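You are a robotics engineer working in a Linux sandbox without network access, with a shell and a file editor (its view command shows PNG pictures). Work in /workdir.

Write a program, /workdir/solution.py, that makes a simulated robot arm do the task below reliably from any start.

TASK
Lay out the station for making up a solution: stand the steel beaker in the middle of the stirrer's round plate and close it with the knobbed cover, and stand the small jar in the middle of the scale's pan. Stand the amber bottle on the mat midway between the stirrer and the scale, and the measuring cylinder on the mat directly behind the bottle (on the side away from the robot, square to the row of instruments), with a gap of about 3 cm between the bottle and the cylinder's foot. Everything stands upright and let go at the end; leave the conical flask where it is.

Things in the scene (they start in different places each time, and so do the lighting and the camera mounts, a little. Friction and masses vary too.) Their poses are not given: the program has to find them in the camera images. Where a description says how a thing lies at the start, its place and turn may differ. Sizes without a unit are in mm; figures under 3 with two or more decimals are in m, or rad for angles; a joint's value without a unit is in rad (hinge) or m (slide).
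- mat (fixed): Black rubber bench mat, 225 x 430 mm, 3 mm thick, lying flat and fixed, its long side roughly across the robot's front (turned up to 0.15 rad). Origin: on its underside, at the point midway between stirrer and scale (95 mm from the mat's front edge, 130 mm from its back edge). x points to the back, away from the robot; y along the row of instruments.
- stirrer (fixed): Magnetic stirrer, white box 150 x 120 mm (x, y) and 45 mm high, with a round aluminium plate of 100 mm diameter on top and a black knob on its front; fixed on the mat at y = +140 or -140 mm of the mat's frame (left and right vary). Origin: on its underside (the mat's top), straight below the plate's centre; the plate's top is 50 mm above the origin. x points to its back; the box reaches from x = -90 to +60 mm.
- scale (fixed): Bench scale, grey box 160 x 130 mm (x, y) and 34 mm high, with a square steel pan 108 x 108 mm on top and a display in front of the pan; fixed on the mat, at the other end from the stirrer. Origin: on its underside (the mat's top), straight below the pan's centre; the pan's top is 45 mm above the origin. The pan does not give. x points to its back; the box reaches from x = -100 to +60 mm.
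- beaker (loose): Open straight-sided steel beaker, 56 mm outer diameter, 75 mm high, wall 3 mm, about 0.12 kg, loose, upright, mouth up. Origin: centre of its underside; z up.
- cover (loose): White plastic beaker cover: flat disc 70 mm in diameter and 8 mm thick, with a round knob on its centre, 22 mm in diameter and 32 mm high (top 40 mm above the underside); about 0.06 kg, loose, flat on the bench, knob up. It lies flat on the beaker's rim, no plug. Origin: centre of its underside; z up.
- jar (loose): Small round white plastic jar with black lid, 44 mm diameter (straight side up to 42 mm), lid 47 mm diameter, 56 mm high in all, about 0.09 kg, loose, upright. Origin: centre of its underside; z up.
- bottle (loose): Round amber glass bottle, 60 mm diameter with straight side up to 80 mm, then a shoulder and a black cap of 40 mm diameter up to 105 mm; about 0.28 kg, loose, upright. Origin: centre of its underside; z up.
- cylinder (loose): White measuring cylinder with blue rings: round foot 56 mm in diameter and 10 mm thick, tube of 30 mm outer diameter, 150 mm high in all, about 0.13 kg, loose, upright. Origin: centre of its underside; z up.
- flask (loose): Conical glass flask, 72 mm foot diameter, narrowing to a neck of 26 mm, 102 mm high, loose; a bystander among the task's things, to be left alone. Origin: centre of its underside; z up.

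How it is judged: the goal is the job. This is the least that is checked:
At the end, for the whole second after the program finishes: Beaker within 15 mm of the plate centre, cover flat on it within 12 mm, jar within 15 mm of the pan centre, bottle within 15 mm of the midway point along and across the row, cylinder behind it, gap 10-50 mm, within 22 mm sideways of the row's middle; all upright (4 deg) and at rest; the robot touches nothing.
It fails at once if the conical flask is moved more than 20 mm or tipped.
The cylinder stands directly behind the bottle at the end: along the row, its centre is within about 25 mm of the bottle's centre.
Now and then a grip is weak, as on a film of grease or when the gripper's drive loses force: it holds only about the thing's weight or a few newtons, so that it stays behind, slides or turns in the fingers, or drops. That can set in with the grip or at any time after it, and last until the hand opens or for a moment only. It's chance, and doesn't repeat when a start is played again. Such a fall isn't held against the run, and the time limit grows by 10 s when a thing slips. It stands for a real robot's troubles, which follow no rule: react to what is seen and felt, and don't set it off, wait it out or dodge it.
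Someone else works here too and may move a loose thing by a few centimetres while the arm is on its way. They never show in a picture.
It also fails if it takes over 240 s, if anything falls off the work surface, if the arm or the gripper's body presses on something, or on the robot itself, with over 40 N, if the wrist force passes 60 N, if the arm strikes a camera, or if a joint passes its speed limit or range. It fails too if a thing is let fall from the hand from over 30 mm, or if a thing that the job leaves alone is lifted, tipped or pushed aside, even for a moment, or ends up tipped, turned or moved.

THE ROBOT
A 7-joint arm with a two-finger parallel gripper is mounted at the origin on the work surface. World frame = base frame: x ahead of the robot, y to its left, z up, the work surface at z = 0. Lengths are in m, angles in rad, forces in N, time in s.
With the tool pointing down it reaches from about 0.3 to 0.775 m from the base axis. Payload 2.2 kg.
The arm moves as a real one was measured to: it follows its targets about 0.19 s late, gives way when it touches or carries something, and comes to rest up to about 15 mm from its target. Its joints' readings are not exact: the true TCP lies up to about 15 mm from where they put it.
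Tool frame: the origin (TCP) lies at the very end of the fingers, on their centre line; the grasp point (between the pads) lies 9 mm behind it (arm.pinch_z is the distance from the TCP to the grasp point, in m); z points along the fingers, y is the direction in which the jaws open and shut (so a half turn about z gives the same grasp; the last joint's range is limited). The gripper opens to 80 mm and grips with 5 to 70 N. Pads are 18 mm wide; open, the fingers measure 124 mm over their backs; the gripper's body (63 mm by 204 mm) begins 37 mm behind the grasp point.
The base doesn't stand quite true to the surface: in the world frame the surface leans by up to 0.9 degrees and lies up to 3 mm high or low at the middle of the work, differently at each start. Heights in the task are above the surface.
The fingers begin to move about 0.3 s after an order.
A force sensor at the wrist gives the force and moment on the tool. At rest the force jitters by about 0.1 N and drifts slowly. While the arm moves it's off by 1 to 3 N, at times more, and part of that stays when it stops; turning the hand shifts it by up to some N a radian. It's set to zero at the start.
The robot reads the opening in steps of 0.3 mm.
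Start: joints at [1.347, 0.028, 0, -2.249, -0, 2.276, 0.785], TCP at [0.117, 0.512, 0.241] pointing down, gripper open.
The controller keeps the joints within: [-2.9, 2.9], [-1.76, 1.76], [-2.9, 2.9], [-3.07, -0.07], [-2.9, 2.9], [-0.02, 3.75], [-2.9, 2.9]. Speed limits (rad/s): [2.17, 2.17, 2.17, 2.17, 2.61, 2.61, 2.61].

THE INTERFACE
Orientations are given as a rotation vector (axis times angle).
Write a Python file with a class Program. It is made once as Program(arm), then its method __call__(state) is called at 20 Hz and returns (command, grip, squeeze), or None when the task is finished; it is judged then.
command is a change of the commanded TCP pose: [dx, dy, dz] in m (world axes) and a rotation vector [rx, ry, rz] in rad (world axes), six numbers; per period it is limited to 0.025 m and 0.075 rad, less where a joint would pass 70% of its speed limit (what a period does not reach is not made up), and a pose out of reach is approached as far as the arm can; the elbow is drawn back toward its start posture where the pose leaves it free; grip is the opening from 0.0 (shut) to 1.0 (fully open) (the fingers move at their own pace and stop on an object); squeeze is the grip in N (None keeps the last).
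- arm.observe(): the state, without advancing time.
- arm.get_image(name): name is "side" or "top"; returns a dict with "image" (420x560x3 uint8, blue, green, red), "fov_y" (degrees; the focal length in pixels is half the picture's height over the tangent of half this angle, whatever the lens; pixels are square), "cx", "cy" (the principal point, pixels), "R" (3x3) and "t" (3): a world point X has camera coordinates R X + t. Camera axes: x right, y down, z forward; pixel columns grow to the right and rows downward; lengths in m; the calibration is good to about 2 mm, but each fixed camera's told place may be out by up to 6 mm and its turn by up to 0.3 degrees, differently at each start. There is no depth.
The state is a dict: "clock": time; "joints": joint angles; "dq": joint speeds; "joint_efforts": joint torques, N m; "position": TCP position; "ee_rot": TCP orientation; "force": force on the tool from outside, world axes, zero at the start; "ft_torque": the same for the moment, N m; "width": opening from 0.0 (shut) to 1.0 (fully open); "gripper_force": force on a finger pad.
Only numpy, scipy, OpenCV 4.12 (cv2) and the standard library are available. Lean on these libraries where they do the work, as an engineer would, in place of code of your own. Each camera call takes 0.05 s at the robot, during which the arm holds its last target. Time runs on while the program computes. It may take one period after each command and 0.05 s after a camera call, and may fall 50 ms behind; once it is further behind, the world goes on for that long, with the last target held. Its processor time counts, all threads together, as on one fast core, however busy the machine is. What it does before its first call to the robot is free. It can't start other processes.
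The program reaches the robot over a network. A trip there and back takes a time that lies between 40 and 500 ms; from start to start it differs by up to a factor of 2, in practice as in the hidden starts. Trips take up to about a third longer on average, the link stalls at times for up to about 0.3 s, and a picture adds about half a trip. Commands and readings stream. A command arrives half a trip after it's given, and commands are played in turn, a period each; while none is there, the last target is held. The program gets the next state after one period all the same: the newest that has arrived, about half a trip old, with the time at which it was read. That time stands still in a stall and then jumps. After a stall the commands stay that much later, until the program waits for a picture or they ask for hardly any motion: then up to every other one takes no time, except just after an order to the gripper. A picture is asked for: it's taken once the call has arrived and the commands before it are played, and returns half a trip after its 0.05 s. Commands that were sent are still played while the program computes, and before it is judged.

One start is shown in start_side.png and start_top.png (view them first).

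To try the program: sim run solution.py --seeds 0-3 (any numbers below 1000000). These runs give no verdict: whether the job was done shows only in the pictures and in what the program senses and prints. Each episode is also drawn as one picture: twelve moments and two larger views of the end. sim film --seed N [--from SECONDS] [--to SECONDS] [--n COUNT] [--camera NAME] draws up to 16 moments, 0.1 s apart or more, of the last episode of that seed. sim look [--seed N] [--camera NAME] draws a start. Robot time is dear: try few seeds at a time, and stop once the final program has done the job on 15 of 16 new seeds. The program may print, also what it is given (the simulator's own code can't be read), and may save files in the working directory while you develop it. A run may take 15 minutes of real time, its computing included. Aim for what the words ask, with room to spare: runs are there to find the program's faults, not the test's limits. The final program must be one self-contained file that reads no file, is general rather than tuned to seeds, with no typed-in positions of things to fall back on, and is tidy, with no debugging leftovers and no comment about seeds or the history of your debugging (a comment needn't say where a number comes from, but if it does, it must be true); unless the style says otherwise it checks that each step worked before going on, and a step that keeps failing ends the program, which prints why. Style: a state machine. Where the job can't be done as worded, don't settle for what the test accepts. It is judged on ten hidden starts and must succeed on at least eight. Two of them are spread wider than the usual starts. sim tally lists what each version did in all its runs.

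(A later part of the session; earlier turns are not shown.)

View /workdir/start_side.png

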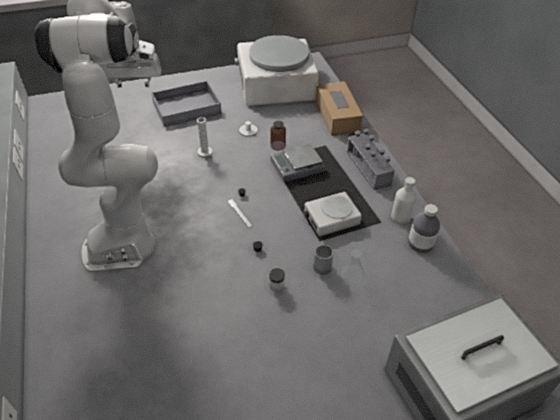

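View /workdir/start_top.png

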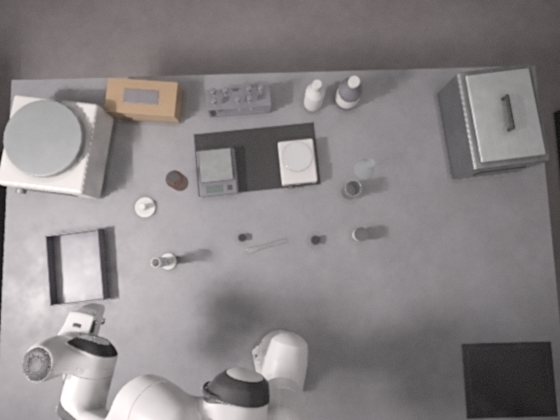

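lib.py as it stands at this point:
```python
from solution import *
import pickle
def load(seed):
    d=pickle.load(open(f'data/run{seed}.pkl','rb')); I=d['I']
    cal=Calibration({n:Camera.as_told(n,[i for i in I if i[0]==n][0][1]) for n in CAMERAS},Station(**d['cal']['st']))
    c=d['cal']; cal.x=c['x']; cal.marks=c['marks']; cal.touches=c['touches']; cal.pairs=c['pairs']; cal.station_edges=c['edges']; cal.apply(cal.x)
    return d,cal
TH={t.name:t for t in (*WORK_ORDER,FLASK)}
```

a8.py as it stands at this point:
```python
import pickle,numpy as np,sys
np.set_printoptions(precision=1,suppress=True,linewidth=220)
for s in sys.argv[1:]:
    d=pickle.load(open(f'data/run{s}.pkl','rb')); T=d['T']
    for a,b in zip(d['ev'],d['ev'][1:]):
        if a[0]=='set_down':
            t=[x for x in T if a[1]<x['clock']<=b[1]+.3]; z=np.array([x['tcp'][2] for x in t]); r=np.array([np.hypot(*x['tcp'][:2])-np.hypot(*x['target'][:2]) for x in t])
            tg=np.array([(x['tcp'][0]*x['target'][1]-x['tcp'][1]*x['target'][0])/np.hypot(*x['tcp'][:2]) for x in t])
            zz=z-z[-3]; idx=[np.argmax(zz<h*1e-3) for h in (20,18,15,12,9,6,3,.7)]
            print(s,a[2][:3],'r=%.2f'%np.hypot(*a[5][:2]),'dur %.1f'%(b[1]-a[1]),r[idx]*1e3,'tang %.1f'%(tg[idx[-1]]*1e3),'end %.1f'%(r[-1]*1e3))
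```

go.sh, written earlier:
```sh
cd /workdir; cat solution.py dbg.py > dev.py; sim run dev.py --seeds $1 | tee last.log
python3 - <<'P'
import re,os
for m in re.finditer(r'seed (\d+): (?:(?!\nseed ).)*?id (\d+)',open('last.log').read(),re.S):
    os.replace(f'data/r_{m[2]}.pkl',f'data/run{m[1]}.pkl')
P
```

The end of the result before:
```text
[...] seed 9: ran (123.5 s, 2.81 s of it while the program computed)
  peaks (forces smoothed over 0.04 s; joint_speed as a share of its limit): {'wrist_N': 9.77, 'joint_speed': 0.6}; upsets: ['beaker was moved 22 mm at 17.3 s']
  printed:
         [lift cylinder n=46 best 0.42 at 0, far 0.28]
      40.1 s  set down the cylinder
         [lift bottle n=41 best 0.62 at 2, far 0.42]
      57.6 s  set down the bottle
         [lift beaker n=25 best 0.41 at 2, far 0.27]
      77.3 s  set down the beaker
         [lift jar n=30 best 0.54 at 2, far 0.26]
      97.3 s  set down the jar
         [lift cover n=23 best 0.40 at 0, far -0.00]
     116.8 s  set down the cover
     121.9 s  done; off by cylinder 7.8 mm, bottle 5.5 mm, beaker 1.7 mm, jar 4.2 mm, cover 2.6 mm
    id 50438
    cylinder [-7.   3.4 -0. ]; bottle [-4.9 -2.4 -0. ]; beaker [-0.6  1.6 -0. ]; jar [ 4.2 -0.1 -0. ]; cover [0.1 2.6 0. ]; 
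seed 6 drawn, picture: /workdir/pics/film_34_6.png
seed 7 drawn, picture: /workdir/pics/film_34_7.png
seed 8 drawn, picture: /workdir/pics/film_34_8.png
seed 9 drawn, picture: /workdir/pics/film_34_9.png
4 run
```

```bash
cd /workdir; cat > a8.py <<'E'
from lib import *
import sys
np.set_printoptions(precision=1,suppress=True,linewidth=220)
for s in sys.argv[1:]:
    d,cal=load(s); T=d['T']; sc=Scene(cal); sc.sightings={TH[k]:v for k,v in d['final'].items()}
    E=d['ev']
    for i,a in enumerate(E[:-1]):
        if a[0]=='carry':
            b=E[i+1]; th=TH[a[2]]; g=E[i-2]; l=E[i-1]
            tg=[x for x in T if g[1]<x['clock']<=l[1] and x['op']==0][0]
            t=[x for x in T if a[1]<x['clock']<=b[1] and x['op']==0]; z=np.array([x['tcp'][2] for x in t]); k=len(z)-1
            while z[k-1]<z[-1]+.0008:k-=1
            P0=cal.tool(l[3]);P1=cal.tool(t[k]['joints']); goal=sc.goal(th)
            pred=P1[:3,3]+P1[:3,:3]@P0[:3,:3].T@(-UP*GRIPS[th].height)
            f=sc.sightings[th]
            print(s,a[2][:3],'grasp',(tg['tcp']-g[7][th.name]-UP*GRIPS[th].height)*1e3,'contact',(P1[:3,3]-goal-UP*GRIPS[th].height)*1e3,'w/tilt',(pred-goal)[:2]*1e3,'release',(t[-1]['tcp']-goal)[:2]*1e3,'seen',*[n[0]+str((cal.cameras[n].on_level(p,f[0]+th.height/2)-goal)[:2]*1e3) for n,p in f[1].items()],'w %.1f'%(t[0]['width']*80))
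E
python3 a8.py 6 7 8 9; python3 - <<'E'
import pickle,numpy as np
np.set_printoptions(precision=1,suppress=True,linewidth=220)
d=pickle.load(open('/workdir/data/run9.pkl','rb'))
for t in [t for t in d['T'] if 32.5<t['clock']<40][::4]: print(round(t['clock'],2),t['cur'],t['target']*1e3,(t['tcp']-t['target'])*1e3,t['force'],(t['joints']*1e3)[[1,3,5]])
E
```

```text
6 cyl grasp [ 0.1 -0.7  1.3] contact [ 0.  -0.2 -1.9] w/tilt [-0.3  0.9] release [-0.  1.] seen t[-1.5  1.8] s[-1.5  2.1] w 29.2
6 bot grasp [-1.3  1.5  1.4] contact [-2.8 -0.4  6.2] w/tilt [-4.6  0. ] release [-2.8  0.4] seen t[-3.8  1.6] s[-7.   1.3] w 39.0
6 bea grasp [-1.  -1.2  2.4] contact [-1.1  0.5  3. ] w/tilt [-1.4  0.9] release [-1.1  1.2] seen t[1.1 1.7] s[-0.4  2.5] w 55.6
6 jar grasp [-0.4  1.   2.9] contact [-0.5 -0.6  3.6] w/tilt [-0.7 -0.7] release [ 0.2 -0.6] seen t[ 5.2 -0. ] s[4.  4.5] w 43.0
6 cov grasp [0.3 0.9 3.2] contact [-0.2 -0.   5.6] w/tilt [-0.2 -0.4] release [0.7 0.5] seen t[-0.   1.5] s[0.3 2.7] w 21.1
7 cyl grasp [-2.2 -0.6  1.3] contact [-0.4  0.   2. ] w/tilt [-1.5 -3.2] release [0.6 0.4] seen t[-5.8 -0.2] s[-5.4  0.6] w 29.4
7 bot grasp [-1.6  0.7  0.8] contact [-1.3 -0.9  3. ] w/tilt [-2.2 -1.5] release [-0.3 -0.4] seen t[2.1 1.5] s[-3.2  0.4] w 39.0
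7 bea grasp [-0.3 -0.4  2.7] contact [-0.7 -0.1  3.2] w/tilt [-1.   0.7] release [0.5 0.3] seen t[2.3 4.9] s[3.  3.6] w 55.6
7 jar grasp [-0.7  1.   2.9] contact [-0.6 -0.3  4.2] w/tilt [-0.7 -0.7] release [-0.6  0. ] seen t[-3.   2.2] s[-2.4  4.4] w 43.0
7 cov grasp [-0.4 -0.5  3. ] contact [-0.3 -0.1  3.1] w/tilt [-0.4  0.2] release [0.3 0. ] seen t[0.4 2.9] s[0.6 2.9] w 21.1
8 cyl grasp [0.  0.3 0.9] contact [-1.6 -0.5  0.9] w/tilt [-2.   1.5] release [-0.8  0.1] seen t[-2.9  2.4] s[-3.2  1.8] w 28.7
8 bot grasp [-1.3 -0.9  0.7] contact [-2.4 -0.1  2.4] w/tilt [-3.1  0. ] release [-1.8  0.5] seen t[-0.1  3.3] s[-4.   2.2] w 39.0
8 bea grasp [-1.4  1.5  2.8] contact [-0.5 -0.   3.4] w/tilt [-0.6 -0.7] release [0.6 0.6] seen t[-0.5 -0.8] s[-0.1 -1.1] w 54.3
8 jar grasp [-1.2  0.   2.9] contact [-2.  -0.1  3.6] w/tilt [-2.1 -0. ] release [-1.4  0.1] seen t[-2.5 -0.3] s[-1.9  4. ] w 43.0
8 cov grasp [-0.2 -0.4  2.9] contact [0.2 0.5 3.6] w/tilt [0.1 0.5] release [0.7 0.7] seen t[-0.6 -0.1] s[-0.   0.3] w 21.1
9 cyl grasp [2.9 1.  0.2] contact [-3.6  0.   1.6] w/tilt [-3.7  0.7] release [-2.7  0.1] seen t[-7.2  3.5] s[-6.7  3.2] w 28.2
9 bot grasp [-0.8  0.6  1.3] contact [-3.2 -0.7  2.5] w/tilt [-4.9 -2.2] release [-2.9 -0.8] seen t[-3.5 -2.3] s[-7.8 -2.5] w 39.0
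9 bea grasp [-1.6  1.8  2.5] contact [-0.5  0.1  3.9] w/tilt [-0.5 -0.5] release [0.5 0.3] seen t[0.4 0.6] s[-2.6  3.7] w 55.3
9 jar grasp [-0.5 -1.6  2.6] contact [-0.4  0.1  4.8] w/tilt [-0.5  0.5] release [0.2 0. ] seen t[ 4.4 -0.8] s[3.8 1.2] w 43.7
9 cov grasp [ 0.1 -0.4  2.5] contact [-0.9  0.3  4.3] w/tilt [-1.   0.6] release [-0.1  0.5] seen t[0.4 2.7] s[-0.5  2.3] w 21.1
32.56 carry [720.8  -2.1 194. ] [-85.8  97.3   2.3] [-1.1 -0.1 -1.1] [  415.7 -1824.1  2250.7]
32.75 carry [732.  -16.7 194. ] [-65.9  69.8   2.5] [ 0.3 -1.2 -2. ] [  493.9 -1701.7  2201.7]
32.96 carry [732.5 -17.3 186.7] [-36.9  31.3   9.5] [-0.5 -1.4 -0.6] [  583.  -1559.7  2143.6]
33.15 carry [732.5 -17.3 165.9] [-16.6   6.3  28.8] [-0.3 -1.9 -1.5] [  654.3 -1445.1  2097.8]
33.33 carry [732.5 -17.3 153.8] [-6.1 -4.7 38.7] [-0.  -1.3 -0.8] [  695.  -1382.4  2076.2]
33.57 carry [732.5 -17.3 153.8] [-5.  -2.3 26.9] [-0.4 -0.  -1.3] [  719.2 -1368.2  2075.4]
33.77 carry [732.5 -17.3 153.8] [-6.6 -0.1  8.3] [-0.4 -0.6 -1.2] [  745.3 -1368.2  2087.1]
33.96 carry [732.5 -17.3 153.8] [-6.5 -0.  -2.5] [-0.7 -0.7 -1.8] [  760.7 -1368.2  2099.7]
34.16 carry [732.5 -17.3 153. ] [-5.6  0.1 -1.8] [-1.  -0.8 -1.3] [  761.2 -1366.3  2100.3]
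35.52 carry [732.4 -17.3 140.7] [-5.5  0.1 10.5] [-0.7 -0.5 -1.6] [  761.2 -1364.   2100.7]
35.75 carry [732.4 -17.3 131.4] [-5.5  0.1 19.8] [-0.5 -0.5 -1.8] [  761.2 -1364.   2100.7]
35.95 carry [732.4 -17.3 131.4] [-5.   0.4 18. ] [-1.1 -0.2 -0.9] [  764.  -1363.9  2105.7]
36.16 carry [732.4 -17.3 131.4] [-4.1  0.2  5.9] [-0.3 -0.3 -1.4] [  782.3 -1364.   2125.1]
36.35 carry [732.4 -17.3 131.4] [-4.3  0.1 -1.4] [-0.8 -0.4 -1.7] [  793. -1364.  2134.]
36.45 carry [732.4 -17.3 131.4] [-4.3  0.1 -1.6] [-0.9 -0.7 -1. ] [  793.2 -1364.   2134.6]
36.73 carry [732.4 -17.3 131.4] [-4.2  0.1 -1.7] [-0.7 -0.5 -1.2] [  793.2 -1364.   2135.5]
36.95 carry [732.4 -17.3 126.4] [-4.2 -0.   3.2] [-0.8 -0.4 -1.4] [  793.2 -1364.   2135.7]
37.16 carry [732.4 -17.3 121.4] [-3.1  0.2  9.4] [-0.9 -0.5 -0.9] [  793.4 -1360.7  2135.7]
37.34 carry [732.4 -17.3 117. ] [-2.4  0.3 14.5] [-0.7 -0.5 -1.1] [  793.4 -1358.7  2135.7]
37.56 carry [732.4 -17.3 114.6] [-3.2  0.2 13.6] [-0.8 -0.3 -1.7] [  797.9 -1358.7  2136.1]
37.71 carry [732.4 -17.3 112.2] [-3.4  0.2 11.9] [-0.4 -0.3 -1.1] [  803.9 -1358.7  2140.9]
37.95 carry [732.4 -17.3 109.8] [-2.8  0.4 10.4] [-1.1 -0.3  2.1] [  810.6 -1357.6  2148. ]
38.14 carry [732.4 -17.3 115.2] [-2.7  0.5  5. ] [-0.8 -0.3  1.4] [  810.8 -1357.3  2148.5]
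38.35 carry [732.4 -17.3 115.2] [-2.6  0.6  4.9] [-1.2 -0.3  2.9] [  810.9 -1357.3  2149.2]
38.55 carry [732.4 -17.3 115.2] [-2.5  0.6  4.9] [-1.5 -0.2  4. ] [  811.  -1357.3  2149.8]
38.75 carry [732.4 -17.3 115.2] [-2.3  0.6  5. ] [-1.5 -0.4  1.6] [  811.  -1356.9  2150.1]
38.92 carry [732.4 -17.3 115.2] [-2.3  0.7  4.9] [-0.5 -0.4 -0.2] [  811.3 -1356.9  2150.1]
39.15 carry [732.4 -17.3 115.2] [-2.6  0.2  3.1] [-0.1 -0.5 -0.3] [  813.7 -1356.9  2151.3]
39.33 carry [732.4 -17.3 128. ] [-2.6  0.  -9.9] [-0.2 -0.5 -0.3] [  814.  -1356.8  2151.5]
39.53 carry [732.4 -17.3 155.2] [ -2.6   0.1 -37.1] [-0.6 -0.5 -0.1] [  814.  -1356.7  2151.5]
39.73 carry [732.4 -17.3 180.4] [ -2.4   0.1 -62.2] [-0.6 -0.3 -0.2] [  814.  -1356.7  2152.1]
39.94 carry [732.4 -17.3 188. ] [ -1.4  -0.2 -67.1] [-1.1 -0.2 -1.1] [  810.7 -1356.3  2153.1]
```

```bash
cd /workdir; python3 - <<'E'
import pickle,numpy as np
np.set_printoptions(precision=1,suppress=True,linewidth=220)
d=pickle.load(open('/workdir/data/run6.pkl','rb'))
for t in [t for t in d['T'] if 92.8<t['clock']<96.4 or 82.5<t['clock']<85.5][::2]: print(round(t['clock'],2),t['cur'],t['target']*1e3,(t['tcp']-t['target'])*1e3,t['force'],t['ft_torque']*100,round(t['width']*80,1),round(t['gripper_force'],1))
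E
sim film --seed 6 --from 93 --to 96 --n 8
```

```text
82.54 grasp [ 374.9 -347.3   21. ] [-2.   2.6 15.4] [ 0.3 -0.1 -0.2] [-0.8  3.7 -0.7] 75.9 0.0
82.64 grasp [ 374.9 -347.3   21. ] [-2.   2.4  9.1] [-0.2  0.5 -0.3] [-0.8  3.2  0.5] 75.9 0.0
82.72 grasp [ 374.9 -347.3   21. ] [-1.9  2.3  5.6] [-0.1  0.  -0.3] [-1.7  3.1  0.8] 75.9 0.0
82.83 grasp [ 374.9 -347.3   21. ] [-1.5  1.9  2.9] [-0.4  0.2 -0.1] [-1.   3.7  0.3] 75.9 0.0
82.88 grasp [ 374.9 -347.3   21. ] [-1.2  1.7  2.6] [-0.1  0.4  0.1] [-0.8  3.6  0.2] 75.9 0.0
83.04 grasp [ 374.9 -347.3   21. ] [-0.4  1.   2.9] [-0.1  0.2  0. ] [-1.3  3.3  1.1] 75.9 0.0
83.14 grasp [ 374.9 -347.3   21. ] [-0.2  0.9  3. ] [0.  0.2 0.1] [-1.2  3.1  0.8] 75.9 0.0
83.24 grasp [ 374.9 -347.3   21. ] [-0.1  0.9  3. ] [0.1 0.3 0.1] [-0.5  4.4  0.5] 75.9 0.0
83.34 grasp [ 374.9 -347.3   21. ] [-0.1  0.9  3. ] [-0.1  0.3 -0. ] [-0.7  3.6  1. ] 75.9 0.0
83.39 grasp [ 374.9 -347.3   21. ] [-0.2  0.8  2.9] [0.2 0.5 0.2] [-1.9  2.8  0.6] 75.9 0.0
83.53 grasp [ 374.9 -347.3   21. ] [-0.2  0.5  3. ] [ 0.1 -0.  -0.2] [-1.2  3.3  0.4] 75.9 0.0
83.61 grasp [ 374.9 -347.3   21. ] [-0.   0.1  3.2] [ 0.1  0.1 -0.2] [-1.7  3.5  0.9] 75.9 0.0
83.74 grasp [ 374.9 -347.3   21. ] [ 0.  -0.4  3.4] [-0.1  0.   0.2] [-1.4  3.6  0.3] 71.4 0.0
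83.84 grasp [ 374.9 -347.3   21. ] [-0.  -0.5  3.4] [0.4 0.2 0. ] [-1.8  3.6  0.7] 62.1 0.0
83.94 grasp [ 374.9 -347.3   21. ] [-0.1 -0.5  3.3] [ 0.1  0.3 -0. ] [-1.1  3.8 -0.3] 52.0 0.0
84.03 grasp [ 374.9 -347.3   21. ] [-0.1 -0.5  3.3] [0.4 0.3 1.1] [ 0.7 -2.4 -1.4] 43.2 32.6
84.12 grasp [ 374.9 -347.3   21. ] [-0.1 -0.5  3.3] [-0.   0.2  0.6] [3.5 8.3 0.7] 43.0 40.0
84.18 lift [ 374.9 -347.3   21.8] [-0.1 -0.5  2.5] [-0.1  0.4  0.9] [ 7.2 11.   0.5] 43.0 40.0
84.31 lift [ 374.9 -347.3   27.4] [-0.  -0.6 -3.1] [-0.1  0.5  1.3] [ 9.  13.1  0.3] 43.0 40.0
84.43 lift [ 374.9 -347.3   36.1] [ -0.   -0.6 -11.8] [-0.   0.4  1.2] [ 9.6 12.4 -0.5] 43.0 40.0
84.52 lift [ 374.9 -347.3   45.5] [  0.   -0.6 -21.2] [-0.2  0.5  1.1] [10.1 13.   0.4] 43.0 40.0
84.6 lift [ 374.9 -347.3   52.9] [  0.   -0.6 -28.7] [0.1 0.8 1.4] [11.1 11.3  0.1] 43.0 40.0
84.67 lift [ 374.9 -347.3   56. ] [  0.1  -0.6 -31.7] [-0.2  0.2  1.4] [ 2.1 17.   0.4] 43.0 40.0
84.83 lift [ 374.9 -347.3   56. ] [  0.2  -0.6 -31.6] [-0.   0.2 -1.2] [-1.9  4.7  1.5] 43.0 40.0
84.92 lift [ 374.9 -347.3   56. ] [  0.9  -0.8 -30.5] [ 0.   0.6 -1.6] [1.7 7.5 0.3] 43.0 40.0
85.01 lift [ 374.9 -347.3   56. ] [  2.9  -2.2 -26.4] [ 0.   0.6 -1.2] [1.3 7.4 0.4] 43.0 40.0
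85.12 lift [ 374.9 -347.3   56. ] [  5.6  -4.2 -18. ] [-0.3  0.1 -0.7] [-1.6  5.3 -0.1] 43.0 40.0
85.21 lift [ 374.9 -347.3   56. ] [  6.7  -5.  -11.9] [-0.   0.3 -0.7] [-0.2  5.2  0.2] 43.0 40.0
85.33 lift [ 374.9 -347.3   56. ] [ 6.9 -5.2 -6.1] [ 0.1  0.  -0.4] [-0.1  6.9 -1. ] 43.0 40.0
85.44 lift [ 374.9 -347.3   56. ] [ 6.2 -4.8 -4.9] [-0.1 -0.  -0.3] [ 1.2  7.3 -0.6] 43.0 40.0
92.83 carry [ 555.4 -123.8   65.7] [-0.5 -0.4 12. ] [ 0.2 -0.  -0.3] [-3.5  1.6  0.4] 43.0 40.0
92.87 carry [ 555.4 -123.8   64.5] [-0.6 -0.4 12.2] [ 0.2  0.1 -0.8] [-2.5  2.2  0.3] 43.0 40.0
93.05 carry [ 555.4 -123.8   63.3] [-0.6 -0.5  9.2] [-0.1  0.3 -0.8] [-2.   2.9 -0.6] 43.0 40.0
93.15 carry [ 555.4 -123.8   62.1] [-0.2 -0.5 10. ] [-0.4  0.5  0.7] [ 1.  10.4  0.5] 43.0 40.0
93.2 carry [ 555.4 -123.8   60.9] [-0.  -0.6 11.2] [-0.4  0.3  0.6] [-1.1  6.9  1. ] 43.0 40.0
93.2 carry [ 555.4 -123.8   59.7] [-0.  -0.6 12.4] [-0.4  0.3  0.6] [-1.1  6.9  1. ] 43.0 40.0
93.44 carry [ 555.4 -123.8   58.5] [ 0.4 -0.7 13.5] [-0.8  0.6  2.6] [ 3.2 16.4  1.3] 43.0 40.0
93.54 carry [ 555.4 -123.8   67. ] [ 0.6 -0.7  5. ] [-1.1  0.5  3.3] [ 5.3 19.2  0.2] 43.0 40.0
93.66 carry [ 555.4 -123.8   67. ] [ 0.8 -0.8  5. ] [-1.1  0.4  3.6] [ 6.5 20.3  1. ] 43.0 40.0
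93.76 carry [ 555.4 -123.8   67. ] [ 0.9 -0.8  4.9] [-1.3  0.6  4.3] [ 8.1 23.4  1.1] 43.0 40.0
93.86 carry [ 555.4 -123.8   67. ] [ 1.1 -0.9  4.9] [-1.7  0.6  5. ] [ 8.3 26.9  0.9] 43.0 40.0
93.95 carry [ 555.4 -123.8   67. ] [ 1.2 -0.9  4.8] [-1.6  0.6  5.8] [10.6 30.   1.1] 43.0 40.0
94.06 carry [ 555.4 -123.8   67. ] [ 1.5 -1.   4.9] [-1.1  0.9  3.2] [ 5.2 18.2  0.4] 43.0 40.0
94.16 carry [ 555.4 -123.8   67. ] [ 1.6 -1.   5. ] [-0.6  0.3  1.4] [ 3.8 10.9 -0.1] 43.0 40.0
94.26 carry [ 555.4 -123.8   67. ] [ 1.6 -1.   4.9] [-0.7  0.4  1.6] [ 2.4 12.   0.4] 43.5 6.4
94.36 carry [ 555.4 -123.8   67. ] [ 1.3 -1.1  4.5] [-0.3  0.2  0.3] [-2.   3.5  0.3] 50.8 0.0
94.46 carry [ 555.4 -123.8   67. ] [ 0.9 -1.2  3.7] [-0.1  0.2  0.3] [-1.6  2.7 -0.1] 60.3 0.0
94.56 carry [ 555.4 -123.8   67. ] [ 0.7 -1.2  3.2] [-0.1  0.1 -0. ] [-0.5  4.1 -0.2] 69.4 0.0
94.59 carry [ 555.4 -123.8   68. ] [ 0.7 -1.2  2.2] [ 0.1  0.3 -0.1] [-0.8  2.9 -1. ] 70.7 0.0
94.73 carry [ 555.4 -123.8   74.5] [ 0.7 -1.3 -4.4] [ 0.1  0.3 -0. ] [-0.6  2.7  0.2] 71.9 0.0
94.83 carry [ 555.4 -123.8   85.7] [  0.8  -1.3 -15.5] [ 0.  -0.1 -0.2] [-1.7  1.7  0.3] 71.9 0.0
94.94 carry [ 555.4 -123.8   99.4] [  0.8  -1.3 -29.2] [-0.1  0.1  0.2] [-1.3  3.2  0.3] 71.9 0.0
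95.06 carry [ 555.4 -123.8  113.7] [  0.8  -1.4 -43.5] [-0.   0.2  0.1] [-0.1  3.7  0.3] 71.9 0.0
95.11 carry [ 555.4 -123.8  126.4] [  0.8  -1.5 -56.2] [0.  0.2 0.2] [-0.8  2.3  0.4] 71.9 0.0
95.22 carry [ 555.4 -123.8  135.5] [  0.8  -1.9 -65. ] [-0.2  0.  -0.5] [0.  5.1 0.6] 71.9 0.0
95.35 carry [ 555.4 -123.8  139. ] [  3.2  -2.7 -62.8] [-0.1  0.7 -0.2] [-0.8  4.4  0.2] 71.9 0.0
95.42 carry [ 555.4 -123.8  139. ] [  4.9  -3.2 -56.5] [ 0.3  0.4 -0.3] [-1.1  4.4  0.2] 71.9 0.0
95.56 carry [ 555.4 -123.8  139. ] [  6.4  -3.9 -38.6] [-0.1  0.6  0.3] [-0.3  4.5  0.5] 71.9 0.0
95.66 approach [ 555.4 -123.8  139. ] [  6.9  -4.2 -24.5] [-0.9  0.3  0.5] [ 0.2  5.7 -0.2] 71.9 0.0
95.76 approach [ 554.6 -127.3  139. ] [  7.8  -0.7 -12. ] [0.2 0.5 1. ] [0.6 6.3 0.6] 71.9 0.0
95.82 approach [ 552.5 -137.3  139. ] [10.1  9.3 -6.6] [-0.   0.4  0.8] [0.8 7.  1.1] 71.9 0.0
95.96 approach [ 549.2 -152.8  139. ] [13.7 24.9 -1. ] [0.2 0.1 0.6] [-0.3  6.8 -0.4] 71.9 0.0
96.02 approach [ 544.9 -172.9  139. ] [17.9 45.1 -1. ] [ 0.1 -0.2  0.2] [0.1 5.1 0.2] 71.9 0.0
96.15 approach [ 539.9 -196.6  139. ] [22.  68.7 -1.7] [0.1 0.5 0.1] [4.  5.8 1.5] 71.9 0.0
96.23 approach [ 534.3 -222.8  139. ] [27.  93.5 -2. ] [0.2 0.8 0. ] [7.  5.1 1.6] 71.9 0.0
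96.34 approach [ 528.4 -250.8  139. ] [ 31.5 115.4  -2.1] [ 0.4  0.1 -0. ] [5.  6.7 0.5] 64.4 0.0
picture: /workdir/pics/part_0_6.png
```

```bash
cd /workdir; bash go.sh 10-19 > /dev/null; grep -v -e '\[lift' -e 'printed' -e drawn -e ' id ' last.log | awk '/set down/{printf "%s %s, ",$1,$NF;next}{print}' | sed 's/(forces smoothed.*limit)//'
```

```text
seed 10: ran (115.09 s, 3.14 s of it while the program computed)
  peaks : {'wrist_N': 10.35, 'joint_speed': 0.59}
34.8 cylinder, 52.5 bottle, 70.2 beaker, 88.4 jar, 108.1 cover,      113.6 s  done; off by cylinder 6.8 mm, bottle 3.5 mm, beaker 1.4 mm, jar 2.2 mm, cover 2.6 mm
    cylinder [-6.6 -1.7  0. ]; bottle [-2.2  2.8  0. ]; beaker [-0.8 -1.1  0. ]; jar [0.2 2.2 0. ]; cover [-0.4  2.6  0. ]; 
seed 11: ran (124.85 s, 3.34 s of it while the program computed)
  peaks : {'wrist_N': 11.12, 'joint_speed': 0.41}
40.0 cylinder, 60.0 bottle, 78.3 beaker, 97.9 jar, 118.0 cover,      123.3 s  done; off by cylinder 6.2 mm, bottle 3.8 mm, beaker 6.0 mm, jar 1.4 mm, cover 1.2 mm
    cylinder [-4.9  3.7  0. ]; bottle [-3.7  0.8  0. ]; beaker [1.3 5.8 0. ]; jar [-1.4 -0.3  0. ]; cover [-1.2  0.1  0. ]; 
seed 12: ran (121.35 s, 2.98 s of it while the program computed)
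  peaks : {'wrist_N': 9.94, 'joint_speed': 0.46}
39.2 cylinder, 59.8 bottle, 77.9 beaker, 95.7 jar, 114.3 cover,      119.8 s  done; off by cylinder 5.4 mm, bottle 3.9 mm, beaker 3.3 mm, jar 0.6 mm, cover 4.7 mm
    cylinder [-3.7  3.9  0. ]; bottle [-3.1  2.4  0. ]; beaker [3.3 0.  0. ]; jar [0.5 0.4 0. ]; cover [3.8 2.8 0. ]; 
seed 13: ran (116.94 s, 3.14 s of it while the program computed)
  peaks : {'wrist_N': 10.3, 'joint_speed': 0.4}; upsets: ['beaker was moved 32 mm at 15.7 s']
36.7 cylinder, 54.6 bottle, 72.5 beaker, 92.0 jar, 110.1 cover,      115.5 s  done; off by cylinder 4.6 mm, bottle 2.6 mm, beaker 2.6 mm, jar 0.4 mm, cover 0.2 mm
    cylinder [-4.   2.3  0. ]; bottle [-2.5 -0.5  0. ]; beaker [-1.3  2.3  0. ]; jar [ 0.3  0.2 -0. ]; cover [0.1 0.2 0. ]; 
seed 14: ran (159.87 s, 4.0 s of it while the program computed)
  peaks : {'wrist_N': 11.9, 'joint_speed': 0.5}
40.0 cylinder,       48.5 s  the bottle slipped in the fingers
77.8 bottle, 97.3 beaker,      107.6 s  the grip on the jar is weak
131.7 jar, 152.9 cover,      158.2 s  done; off by cylinder 7.9 mm, bottle 3.1 mm, beaker 4.6 mm, jar 3.2 mm, cover 2.0 mm
    cylinder [-7.9 -0.2  0. ]; bottle [-3. -1.  0.]; beaker [1.  4.5 0. ]; jar [ 2.7 -1.6  0. ]; cover [1.2 1.6 0. ]; 
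seed 15: ran (110.75 s, 3.12 s of it while the program computed)
  peaks : {'wrist_N': 11.67, 'joint_speed': 0.56}
34.2 cylinder, 50.8 bottle, 68.7 beaker, 86.3 jar, 104.6 cover,      109.3 s  done; off by cylinder 6.5 mm, bottle 6.0 mm, beaker 1.1 mm, jar 0.8 mm, cover 0.4 mm
    cylinder [-6.   2.5  0. ]; bottle [-5.9 -1.   0. ]; beaker [0.3 1.  0. ]; jar [-0.8 -0.1  0. ]; cover [0.2 0.3 0. ]; 
seed 16: ran (124.08 s, 3.27 s of it while the program computed)
  peaks : {'wrist_N': 12.36, 'joint_speed': 0.47}; upsets: ['beaker was moved 20 mm at 17.8 s']
39.8 cylinder, 59.0 bottle, 77.4 beaker, 96.4 jar, 116.8 cover,      122.5 s  done; off by cylinder 6.9 mm, bottle 1.7 mm, beaker 1.6 mm, jar 4.7 mm, cover 2.2 mm
    cylinder [-6.8  1.4  0. ]; bottle [ 0.9 -1.5 -0. ]; beaker [-0.2 -1.6 -0. ]; jar [-1.3  4.5  0. ]; cover [1.2 1.9 0. ]; 
seed 17: ran (140.77 s, 3.22 s of it while the program computed)
  peaks : {'wrist_N': 10.83, 'joint_speed': 0.52}
      30.4 s  the grip on the cylinder is weak
54.4 cylinder, 73.2 bottle, 93.2 beaker, 114.3 jar, 133.8 cover,      139.0 s  done; off by cylinder 4.4 mm, bottle 3.7 mm, beaker 3.2 mm, jar 2.2 mm, cover 0.4 mm
    cylinder [-2.6  3.6  0. ]; bottle [3.3 1.6 0. ]; beaker [3.1 0.7 0. ]; jar [ 2.  -0.9  0. ]; cover [0.2 0.4 0. ]; 
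seed 18: ran (124.62 s, 2.3 s of it while the program computed)
  peaks : {'wrist_N': 12.33, 'joint_speed': 0.58}; upsets: ['beaker was moved 35 mm at 6.7 s']
39.4 cylinder, 58.2 bottle, 78.2 beaker, 98.1 jar, 117.9 cover,      123.0 s  done; off by cylinder 2.2 mm, bottle 3.6 mm, beaker 2.3 mm, jar 5.1 mm, cover 2.2 mm
    cylinder [-2.1  0.8  0. ]; bottle [-3.6  0.2 -0. ]; beaker [0.7 2.2 0. ]; jar [ 5.1  0.  -0. ]; cover [ 0.  -2.2  0. ]; 
seed 19: ran (124.17 s, 2.74 s of it while the program computed)
  peaks : {'wrist_N': 11.53, 'joint_speed': 0.52}
37.2 cylinder, 56.7 bottle, 76.8 beaker, 97.0 jar, 117.2 cover,      122.6 s  done; off by cylinder 2.5 mm, bottle 1.6 mm, beaker 4.6 mm, jar 2.6 mm, cover 3.2 mm
    cylinder [-1.8  1.7  0. ]; bottle [1.3 0.9 0. ]; beaker [3.1 3.4 0. ]; jar [ 1.5 -2.1  0. ]; cover [2.5 2.  0. ]; 
10 run
```

```bash
cd /workdir; grep -A14 -E '^seed (14|17): ran' last.log | grep -e lift -e weak -e slip; cat > tr.py <<'E'
import pickle,numpy as np,sys
np.set_printoptions(precision=1,suppress=True,linewidth=220)
d=pickle.load(open(f'/workdir/data/run{sys.argv[1]}.pkl','rb'))
for t in [t for t in d['T'] if float(sys.argv[2])<t['clock']<float(sys.argv[3])][::int(sys.argv[4])]: print(round(t['clock'],2),t['cur'],t['target']*1e3,(t['tcp']-t['target'])*1e3,t['force'],round(t['width']*80,1),round(t['gripper_force'],1))
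E
python3 tr.py 14 46.3 49.5 3; echo; python3 tr.py 14 104.5 108 4; echo; python3 tr.py 17 27.3 33 4; sim tally | tail -4
python3 - <<'E'
from lib import *
ims=[]
for s,t in((14,107.6),(17,30.4),(14,120),(17,45)):
    d,cal=load(s); i=min([i for i in d['I'] if i[3]=='lift'],key=lambda i:abs(i[2]['clock']-t)); u=cal.cameras['side'].project(cal.tool(i[2]['joints'])[:3,3]-UP*.03)
    ims.append(cv2.resize(cv2.getRectSubPix(i[1]['image'],(70,90),tuple(u)),None,fx=5,fy=5,interpolation=cv2.INTER_CUBIC))
cv2.imwrite('pics/a.png',np.hstack(ims))
E
```

View /workdir/pics/a.png

```text
         [lift cylinder n=44 best 0.56 at -2, far 0.45]
      48.5 s  the bottle slipped in the fingers
         [lift bottle n=41 best 0.55 at 0, far 0.42]
         [lift beaker n=32 best 0.41 at 2, far 0.18]
         [lift jar n=28 best 0.30 at -24, far 0.30]
     107.6 s  the grip on the jar is weak
         [lift jar n=23 best 0.38 at 2, far 0.25]
         [lift cover n=25 best 0.23 at -2, far 0.09]
         [lift cylinder n=46 best 0.51 at -30, far 0.51]
      30.4 s  the grip on the cylinder is weak
         [lift cylinder n=48 best 0.35 at 2, far 0.21]
         [lift bottle n=41 best 0.63 at 2, far 0.44]
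         [lift beaker n=31 best 0.37 at 2, far 0.13]
         [lift jar n=30 best 0.36 at 4, far 0.20]
         [lift cover n=19 best 0.57 at -4, far 0.31]
46.32 grasp [ 347.8 -385.6   89. ] [-1.1  1.3  1.6] [ 0.2  0.2 -0.1] 75.9 0.0
46.5 grasp [ 347.8 -385.6   89. ] [-1.   1.4  1.6] [0.1 0.2 0. ] 75.9 0.0
46.63 grasp [ 347.8 -385.6   89. ] [-1.   1.4  1.6] [-0.   0.2 -0.2] 75.9 0.0
46.8 grasp [ 347.8 -385.6   89. ] [-0.5  1.1  1.9] [ 0.3  0.1 -0.1] 75.9 0.0
46.94 grasp [ 347.8 -385.6   89. ] [-0.1  0.7  2.3] [0.1 0.2 0.1] 73.2 0.0
47.12 grasp [ 347.8 -385.6   89. ] [-0.   0.7  2.3] [ 0.1  0.1 -0.2] 57.1 0.0
47.26 grasp [ 347.8 -385.6   89. ] [0.  0.8 2.3] [ 0.1 -0.  -0.1] 43.0 0.1
47.4 grasp [ 347.8 -385.6   89. ] [0.2 0.7 2.4] [-0.   0.2  0.6] 39.0 40.0
47.52 lift [ 347.8 -385.6   92.1] [ 0.3  0.7 -0.7] [-0.1  0.3  0.4] 39.5 8.7
47.72 lift [ 347.8 -385.6  104.1] [  0.2   0.7 -12.8] [-0.3  0.3  0.5] 39.5 7.0
47.82 lift [ 347.8 -385.6  117.6] [  0.2   0.7 -26.3] [-0.   0.1  0.6] 39.5 7.0
47.99 lift [ 347.8 -385.6  124. ] [  0.2   0.7 -32.7] [-0.3  0.1  0.7] 39.5 7.0
48.15 lift [ 347.8 -385.6  124. ] [  0.3   0.7 -32.5] [-0. -0. -1.] 39.5 7.0
48.27 lift [ 347.8 -385.6  124. ] [  1.2  -0.  -30.2] [-0.2  0.4 -1.7] 39.5 7.0
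48.43 lift [ 347.8 -385.6  124. ] [  3.5  -1.9 -19.4] [ 0.1  0.  -0.6] 33.7 0.0
48.58 recover [ 347.8 -385.6  124. ] [ 4.7 -2.9 -8.3] [ 0.4 -0.1  0.8] 6.3 0.0
48.75 recover [ 347.8 -385.6  124. ] [ 5.3 -3.4 -2.8] [ 0.2 -0.   0.3] 0.5 0.0
48.88 recover [ 347.8 -385.6  124. ] [ 5.3 -3.4 -2.8] [0.2 0.1 0. ] 0.5 0.0
49.04 recover [ 347.8 -385.6  124. ] [ 5.3 -3.3 -2.8] [ 0.1 -0.1  0.1] 0.5 0.0
49.22 recover [ 347.8 -385.6  124. ] [ 5.3 -3.3 -2.8] [0.1 0.2 0.1] 0.5 0.0
49.33 recover [ 347.8 -385.6  127.3] [ 5.3 -3.2 -6.1] [ 0.1  0.1 -0.2] 0.5 0.0

104.53 grasp [ 456.6 -377.5   21. ] [-0.8  0.9  4.1] [-0.3 -0.1 -0.2] 75.9 0.0
104.77 grasp [ 456.6 -377.5   21. ] [ 0.1 -0.8  4.3] [-0.   0.2  0.1] 75.2 0.0
104.96 grasp [ 456.6 -377.5   21. ] [ 0.3 -1.2  4. ] [-0.2  0.   0.3] 58.8 0.0
105.17 grasp [ 456.6 -377.5   21. ] [ 0.3 -1.2  3.9] [-0.7  0.3  0.8] 44.5 40.0
105.33 grasp [ 456.6 -377.5   21. ] [ 0.3 -1.2  3.9] [-0.4  0.  -0.2] 45.5 7.1
105.55 lift [ 456.6 -377.5   21.8] [ 0.3 -1.2  3. ] [-0.5  0.1  0.2] 46.0 3.5
105.75 lift [ 456.6 -377.5   36.1] [  0.3  -1.3 -11.3] [-0.4  0.1  0.2] 46.0 3.5
105.96 lift [ 456.6 -377.5   52.9] [  0.3  -1.3 -28.1] [-0.  -0.   0.3] 46.0 3.5
106.14 lift [ 456.6 -377.5   56. ] [  0.4  -1.3 -31.2] [-0.3  0.  -0.1] 46.0 3.5
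106.36 lift [ 456.6 -377.5   56. ] [  1.1  -0.8 -30.7] [-0.6  0.3 -0.9] 46.3 3.5
106.55 lift [ 456.6 -377.5   56. ] [  5.2  -3.3 -21.1] [-0.5 -0.1 -1.1] 46.5 3.5
106.69 lift [ 456.6 -377.5   56. ] [  7.5  -5.  -10.2] [ 0.2 -0.2  0.5] 46.5 3.5
106.94 lift [ 456.6 -377.5   56. ] [ 7.3 -4.7 -3.4] [-0.1 -0.   0.3] 46.3 3.5
107.67 put_back [ 456.7 -377.9   50.5] [ 6.9 -4.   1.8] [ 0.2 -0.1  0.3] 46.3 3.5
107.93 put_back [ 456.9 -378.7   39.3] [ 6.7 -3.2 13. ] [ 0.1 -0.1  0. ] 46.3 3.5

27.38 grasp [478.2 235.3 116. ] [2.4 0.5 0.6] [ 0.2 -0.   0.5] 65.9 0.0
27.57 grasp [478.2 235.3 116. ] [2.5 0.2 0.5] [0.3 0.3 0.5] 51.3 0.0
27.77 grasp [478.2 235.3 116. ] [2.6 0.1 0.4] [-0.2  0.3  0.7] 31.4 0.1
27.97 grasp [478.2 235.3 116. ] [2.6 0.2 0.3] [-0.2  0.1  1.4] 29.4 40.0
28.15 grasp [478.2 235.3 116. ] [2.6 0.1 0.2] [-0.1  0.3  0.6] 30.4 4.1
28.38 lift [478.2 235.3 122.4] [ 2.7 -0.1 -6.3] [-0.2  0.2  0.7] 30.4 4.1
28.56 lift [478.2 235.3 140.5] [  3.   -0.4 -24.4] [-0.   0.2  0.5] 28.7 4.1
28.77 lift [478.2 235.3 151. ] [  3.   -0.5 -35. ] [-0.3  0.5  0.5] 28.7 4.1
28.98 lift [478.2 235.3 151. ] [  4.4  -1.1 -32.7] [-0.   0.1 -0.5] 28.7 4.1
29.16 lift [478.2 235.3 151. ] [  7.4   0.1 -20.5] [-0.1  0.5 -0.4] 28.7 4.1
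29.29 lift [478.2 235.3 151. ] [ 7.8  0.5 -9.9] [-0.1  0.8  0.1] 28.4 4.1
29.57 lift [478.2 235.3 151. ] [ 8.2  0.9 -3.3] [0.1 0.2 0.5] 28.4 4.1
30.43 put_back [478.5 235.3 148.3] [ 7.8  0.8 -0.6] [0.3 0.2 0.7] 28.4 4.1
30.62 put_back [480.2 235.3 135.1] [ 6.2  0.8 12.5] [0.3 0.2 0.8] 28.4 4.1
30.82 put_back [480.9 235.3 129.5] [ 5.5  0.8 18.1] [0.  0.1 0.8] 28.4 4.1
31.01 put_back [480.9 235.3 129.5] [ 4.6 -0.2 17. ] [0.8 0.4 0.7] 28.4 4.1
31.23 put_back [480.9 235.3 129.5] [ 1.5 -2.9  8.9] [0.2 0.1 0.6] 28.4 4.1
31.42 put_back [480.9 235.3 129.5] [ 0.6 -3.8  3.5] [ 0.1 -0.   0.1] 28.7 4.1
31.62 put_back [480.9 235.3 129.5] [ 0.6 -3.8  3. ] [ 0.2 -0.1  0.7] 28.7 4.1
31.83 put_back [480.9 235.3 129.5] [ 0.5 -3.8  2.9] [0.2 0.1 0.9] 28.7 4.1
32.02 put_back [480.9 235.3 124.5] [ 0.5 -3.7  7.9] [ 0.2 -0.   0.8] 28.7 4.1
32.22 put_back [480.9 235.3 119.5] [-0.6 -1.5 12.9] [0.5 0.1 0.8] 28.7 4.1
32.37 put_back [480.9 235.3 115.2] [-1.1 -0.3 17.2] [ 0.  -0.1  0.5] 28.7 4.1
32.58 put_back [480.9 235.3 112.8] [-0.8 -0.2 17.7] [ 0.2 -0.2  0.9] 28.7 4.1
32.83 put_back [480.9 235.3 110.4] [-0.8 -0.  13.6] [0.2 0.1 0.8] 28.7 4.1
version 7, exp3.py: 1 runs, on seeds 6; peak wrist force 3 N, highest fall 0 mm, largest shift of a thing to be left alone 0 mm
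version 8, exp3.py: 1 runs, on seeds 6; peak wrist force 9 N, highest fall 0 mm, largest shift of a thing to be left alone 0 mm
version 9, dev.py: 14 runs, on seeds 6-19; peak wrist force 13 N, highest fall 0 mm, largest shift of a thing to be left alone 0 mm
The program as it stands hasn't run.
```

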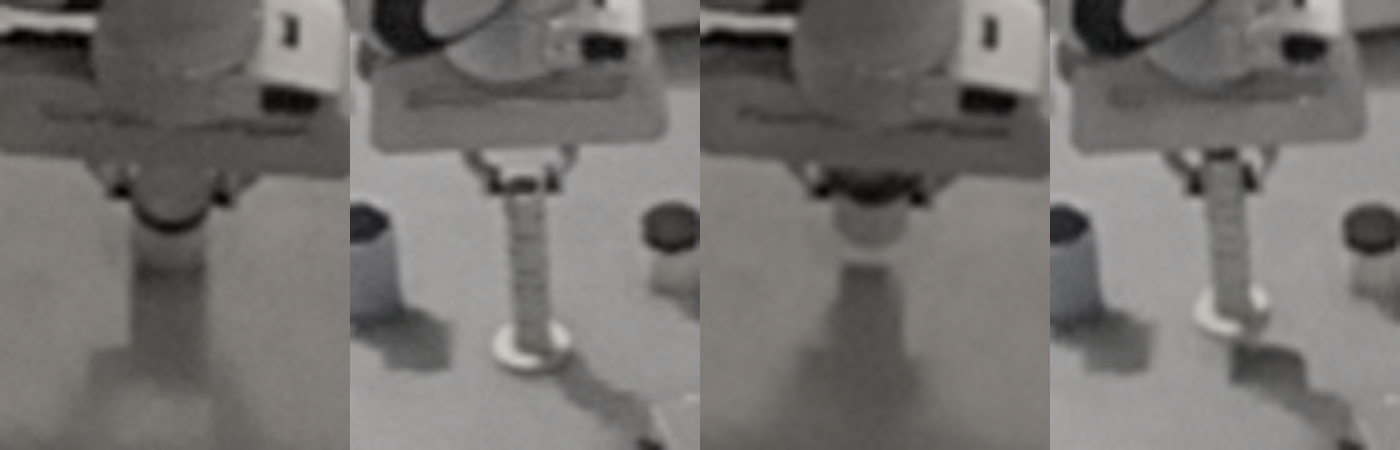

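```bash
cd /workdir; python3 a8.py 10 11 12 13 14 15 16 17 18 19 > o.txt; for k in cyl bot; do grep $k o.txt; done; python3 - <<'E'
import pickle
for s in range(10,20):
    d=pickle.load(open(f'/workdir/data/run{s}.pkl','rb')); E=d['ev']
    print(s,[(round(a[4],2),round(b[4],2)) for a,b in zip(E,E[1:]) if a[0]=='carry'])
E
```

```text
10 cyl grasp [ 1.6 -1.3  1.3] contact [-2.7 -0.5  1.7] w/tilt [-3.8 -2.2] release [-2.4 -1. ] seen t[-6.7 -1.7] s[-6.6 -1.5] w 28.4
11 cyl grasp [1.  1.3 0.9] contact [-2.9 -0.2  2. ] w/tilt [-3.2  2. ] release [-2.2  0.5] seen t[-4.9  3.8] s[-5.   3.7] w 28.4
12 cyl grasp [-0.5  0.3  1.4] contact [-2.7 -0.3  3.7] w/tilt [-2.8  0.8] release [-2.5  0.5] seen t[-3.9  3.7] s[-3.2  4.5] w 28.4
13 cyl grasp [1.2 1.  0.6] contact [-1.1  0.3  0.7] w/tilt [-1.7  2.1] release [-0.1  1.1] seen t[-3.8  2.3] s[-4.4  2.3] w 29.2
14 cyl grasp [ 0.9 -0.3  1.2] contact [-1.9 -0.3  3.4] w/tilt [-4.  -0.1] release [-1.6 -0.1] seen t[-7.9 -0.2] s[-8.  -0.3] w 29.4
15 cyl grasp [ 1.2 -0.9  1.2] contact [-1.9 -0.3  4.1] w/tilt [-4.2  0.1] release [-2.4 -0.1] seen t[-5.8  2.5] s[-6.5  2.3] w 28.4
16 cyl grasp [ 1.6 -2.1  1.1] contact [-2.1 -0.   0.7] w/tilt [-3.6 -2.6] release [-1.8 -0.1] seen t[-7.1  0.8] s[-6.1  2.7] w 28.9
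17 cyl grasp [-0.9 -0.5  1.2] contact [-2.6  0.3  1.1] w/tilt [-2.7  1.8] release [-1.8  0.9] seen t[-2.6  3.4] s[-2.5  4. ] w 28.2
18 cyl grasp [-1.8 -0.   1.4] contact [-1.3  0.4  4.3] w/tilt [-1.6 -0.9] release [-1.6  1. ] seen t[-2.1  0.5] s[-2.   1.2] w 28.7
19 cyl grasp [-1.8 -0.7  1.3] contact [-0.1  0.1  3. ] w/tilt [-1.6 -1.7] release [-0.   0.4] seen t[-1.7  1.9] s[-2.   1.4] w 29.2
10 bot grasp [-1.1 -1.7  0.5] contact [-2.9  0.5  1.1] w/tilt [-3.1  1.3] release [-2.1  0.6] seen t[-1.1  2.5] s[-4.5  3.4] w 39.0
11 bot grasp [-1.  -1.   1.3] contact [-3.   0.1  3.9] w/tilt [-3.5  1.4] release [-3.  0.] seen t[-2.5  0.4] s[-6.   1.8] w 39.0
12 bot grasp [-1.3  1.4  1.9] contact [-1.7  0.2  3. ] w/tilt [-2.9 -1.4] release [-1.5  0.7] seen t[-2.   2.4] s[-5.1  2.5] w 39.0
13 bot grasp [-0.2 -1.7  1.1] contact [-2.7 -0.2  3.5] w/tilt [-3.4  0.9] release [-2.1  0. ] seen t[-0.9 -0.3] s[-5.8 -0.9] w 39.0
14 bot grasp [-1.4  0.9  0.6] contact [-1.3 -0.3  4.6] w/tilt [-3.6 -1.4] release [-1.2 -0.2] seen t[-1.8 -1.1] s[-5.3 -0.8] w 39.0
15 bot grasp [-1.  -0.9  1.2] contact [-2.6 -0.   2.2] w/tilt [-2.9  0.9] release [-2.8  0.4] seen t[-5.3 -1.6] s[-7.   0.1] w 39.0
16 bot grasp [-0.3  1.4  1. ] contact [-1.8 -0.8  1.6] w/tilt [-2.8 -2. ] release [-1.8 -1.1] seen t[ 2.3 -1.9] s[-2.1 -0.7] w 39.0
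17 bot grasp [-1.8  0.2  1.3] contact [-1.2 -0.5  4.1] w/tilt [-2.3 -0.9] release [-0.9 -0.6] seen t[4.3 0.5] s[1.3 3.7] w 39.0
18 bot grasp [-0.7 -1.4  1.6] contact [-2.9  0.2  3.6] w/tilt [-3.6  1.1] release [-3.1  0.7] seen t[-2.   0.8] s[-6.7 -0.9] w 39.0
19 bot grasp [-2. -1.  1.] contact [-2.1  0.2  3.7] w/tilt [-2.9  0.9] release [-1.2  0.9] seen t[2.5 0.4] s[-1.1  1.7] w 39.0
10 [(np.float64(1.07), np.float64(1.1)), (np.float64(1.3), np.float64(0.13)), (np.float64(1.22), np.float64(1.14)), (np.float64(1.35), np.float64(1.2)), (np.float64(1.43), np.float64(1.14))]
11 [(np.float64(1.27), np.float64(0.83)), (np.float64(1.31), np.float64(0.2)), (np.float64(1.31), np.float64(1.19)), (np.float64(1.05), np.float64(1.13)), (np.float64(1.02), np.float64(1.19))]
12 [(np.float64(1.28), np.float64(0.2)), (np.float64(1.01), np.float64(0.27)), (np.float64(0.69), np.float64(1.1)), (np.float64(1.22), np.float64(1.17)), (np.float64(1.21), np.float64(1.1))]
13 [(np.float64(1.24), np.float64(1.12)), (np.float64(1.32), np.float64(0.32)), (np.float64(0.52), np.float64(1.15)), (np.float64(1.02), np.float64(1.22)), (np.float64(1.02), np.float64(1.15))]
14 [(np.float64(1.02), np.float64(0.38)), (np.float64(1.25), np.float64(0.35)), (np.float64(1.3), np.float64(1.19)), (np.float64(1.14), np.float64(1.08)), (np.float64(1.39), np.float64(1.19))]
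15 [(np.float64(1.05), np.float64(0.3)), (np.float64(1.2), np.float64(0.19)), (np.float64(1.19), np.float64(1.18)), (np.float64(1.27), np.float64(1.11)), (np.float64(0.56), np.float64(1.18))]
16 [(np.float64(1.21), np.float64(1.14)), (np.float64(0.74), np.float64(0.16)), (np.float64(1.02), np.float64(1.17)), (np.float64(1.42), np.float64(1.24)), (np.float64(0.49), np.float64(1.17))]
17 [(np.float64(1.31), np.float64(0.54)), (np.float64(1.29), np.float64(0.43)), (np.float64(1.38), np.float64(1.17)), (np.float64(1.23), np.float64(1.08)), (np.float64(0.86), np.float64(1.17))]
18 [(np.float64(0.86), np.float64(1.13)), (np.float64(1.27), np.float64(0.32)), (np.float64(1.36), np.float64(1.21)), (np.float64(1.12), np.float64(1.16)), (np.float64(0.22), np.float64(1.21))]
19 [(np.float64(1.3), np.float64(0.82)), (np.float64(1.37), np.float64(0.28)), (np.float64(1.13), np.float64(1.18)), (np.float64(1.25), np.float64(1.11)), (np.float64(0.62), np.float64(1.18))]
```

```bash
cd /workdir; python3 - <<'E'
import pickle,numpy as np
np.set_printoptions(precision=2,suppress=True,linewidth=220)
L=np.array([2.17]*4+[2.61]*3)
for s in range(6,20):
    d=pickle.load(open(f'/workdir/data/run{s}.pkl','rb')); T=d['T']; v=np.abs([t['dq'] for t in T])/L; i=v.max(1).argmax()
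    print(s,v.max(0),T[i]['cur'],round(T[i]['clock']),T[i]['tcp'],T[i]['joints'],'q7',np.array([f([t['joints'][6] for t in T]) for f in(min,max)]),'rmax %.3f'%max(np.hypot(*t['tcp'][:2]) for t in T), 'zerr',np.round([(e[5]-e[6])[2]*1e3 for e in d['ev'] if e[0]=='grasp'],1))
E
```

```text
6 [0.29 0.34 0.22 0.42 0.12 0.18 0.4 ] carry 32 [ 0.5  -0.    0.17] [ 0.28  0.06 -0.29 -2.42  0.03  2.52 -0.45] q7 [-1.28  0.79] rmax 0.703 zerr [ 2.6  0.2  0.4 -0.3  2.2]
7 [0.25 0.33 0.2  0.44 0.17 0.16 0.5 ] carry 46 [ 0.55 -0.09  0.17] [-0.25  0.22  0.07 -2.19  0.01  2.43 -0.09] q7 [-1.25  0.79] rmax 0.718 zerr [ 2.3  0.4 -0.3  0.4  0.8]
8 [0.25 0.25 0.17 0.35 0.08 0.16 0.45] approach 62 [ 0.54 -0.16  0.18] [-0.21  0.25 -0.08 -2.13  0.02  2.37 -0.3 ] q7 [-1.18  0.79] rmax 0.714 zerr [ 0.4 -0.2 -0.5  1.2  1.3]
9 [0.27 0.26 0.18 0.43 0.06 0.18 0.61] approach 60 [ 0.54 -0.21  0.17] [-0.34  0.28 -0.03 -2.09 -0.03  2.35 -0.63] q7 [-1.5   0.79] rmax 0.737 zerr [ 0.2 -0.3 -0.2  1.5  0.8]
10 [0.3  0.28 0.2  0.32 0.15 0.19 0.59] approach 55 [ 0.49 -0.26  0.18] [-0.4   0.22 -0.09 -2.16  0.02  2.38 -0.36] q7 [-1.29  0.79] rmax 0.680 zerr [ 1.2 -0.6 -0.4  0.6  0.3]
11 [0.26 0.27 0.17 0.41 0.07 0.17 0.31] carry 109 [ 0.54 -0.25  0.18] [-0.46  0.31  0.01 -2.03 -0.    2.33 -0.72] q7 [-1.18  0.79] rmax 0.715 zerr [ 0.6  0.6 -0.9  1.3  2.4]
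12 [0.26 0.32 0.22 0.43 0.1  0.2  0.46] approach 41 [ 0.62 -0.24  0.19] [-0.35  0.48 -0.04 -1.74  0.01  2.22 -0.22] q7 [-1.2   0.79] rmax 0.725 zerr [ 0.6  0.7 -0.1  1.8  1.3]
13 [0.27 0.24 0.19 0.4  0.12 0.16 0.33] carry 83 [ 0.43 -0.33  0.1 ] [-0.66  0.35  0.   -2.23 -0.    2.56 -0.94] q7 [-1.21  0.79] rmax 0.701 zerr [ 1.   1.  -0.   0.9  1.4]
14 [0.34 0.28 0.27 0.37 0.22 0.18 0.5 ] approach 42 [ 0.51 -0.24  0.18] [-0.38  0.23 -0.07 -2.13 -0.01  2.35 -0.5 ] q7 [-1.37  0.79] rmax 0.714 zerr [ 1.7  0.8 -2.8 -1.4  0.9  2.3  0.6]
15 [0.25 0.25 0.15 0.37 0.06 0.2  0.55] approach 53 [ 0.54 -0.14  0.17] [-0.23  0.24 -0.04 -2.15  0.02  2.38 -0.22] q7 [-1.19  1.13] rmax 0.727 zerr [ 1.7  1.1 -0.  -0.6  0.9]
16 [0.31 0.27 0.21 0.35 0.16 0.18 0.47] approach 61 [ 0.56 -0.21  0.18] [-0.32  0.3  -0.04 -2.04 -0.02  2.36 -0.06] q7 [-1.3   0.86] rmax 0.733 zerr [0.9 0.7 1.3 0.1 2.2]
17 [0.26 0.29 0.19 0.44 0.07 0.14 0.52] carry 66 [ 0.47 -0.19  0.18] [-0.5   0.07  0.1  -2.38  0.01  2.49 -0.53] q7 [-1.19  0.79] rmax 0.711 zerr [ 0.7  2.   0.4 -0.8  1.9  2.3]
18 [0.25 0.26 0.17 0.36 0.1  0.22 0.58] approach 100 [0.43 0.14 0.13] [ 0.16  0.06  0.14 -2.54 -0.03  2.58  0.39] q7 [-1.2   1.54] rmax 0.721 zerr [2.  1.4 0.9 0.7 0.8]
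19 [0.26 0.32 0.17 0.46 0.08 0.18 0.52] approach 59 [ 0.56 -0.2   0.18] [-0.33  0.31 -0.04 -2.05  0.03  2.38 -0.25] q7 [-1.2   0.79] rmax 0.715 zerr [ 2.2 -0.7 -0.2  2.4  0.5]
```

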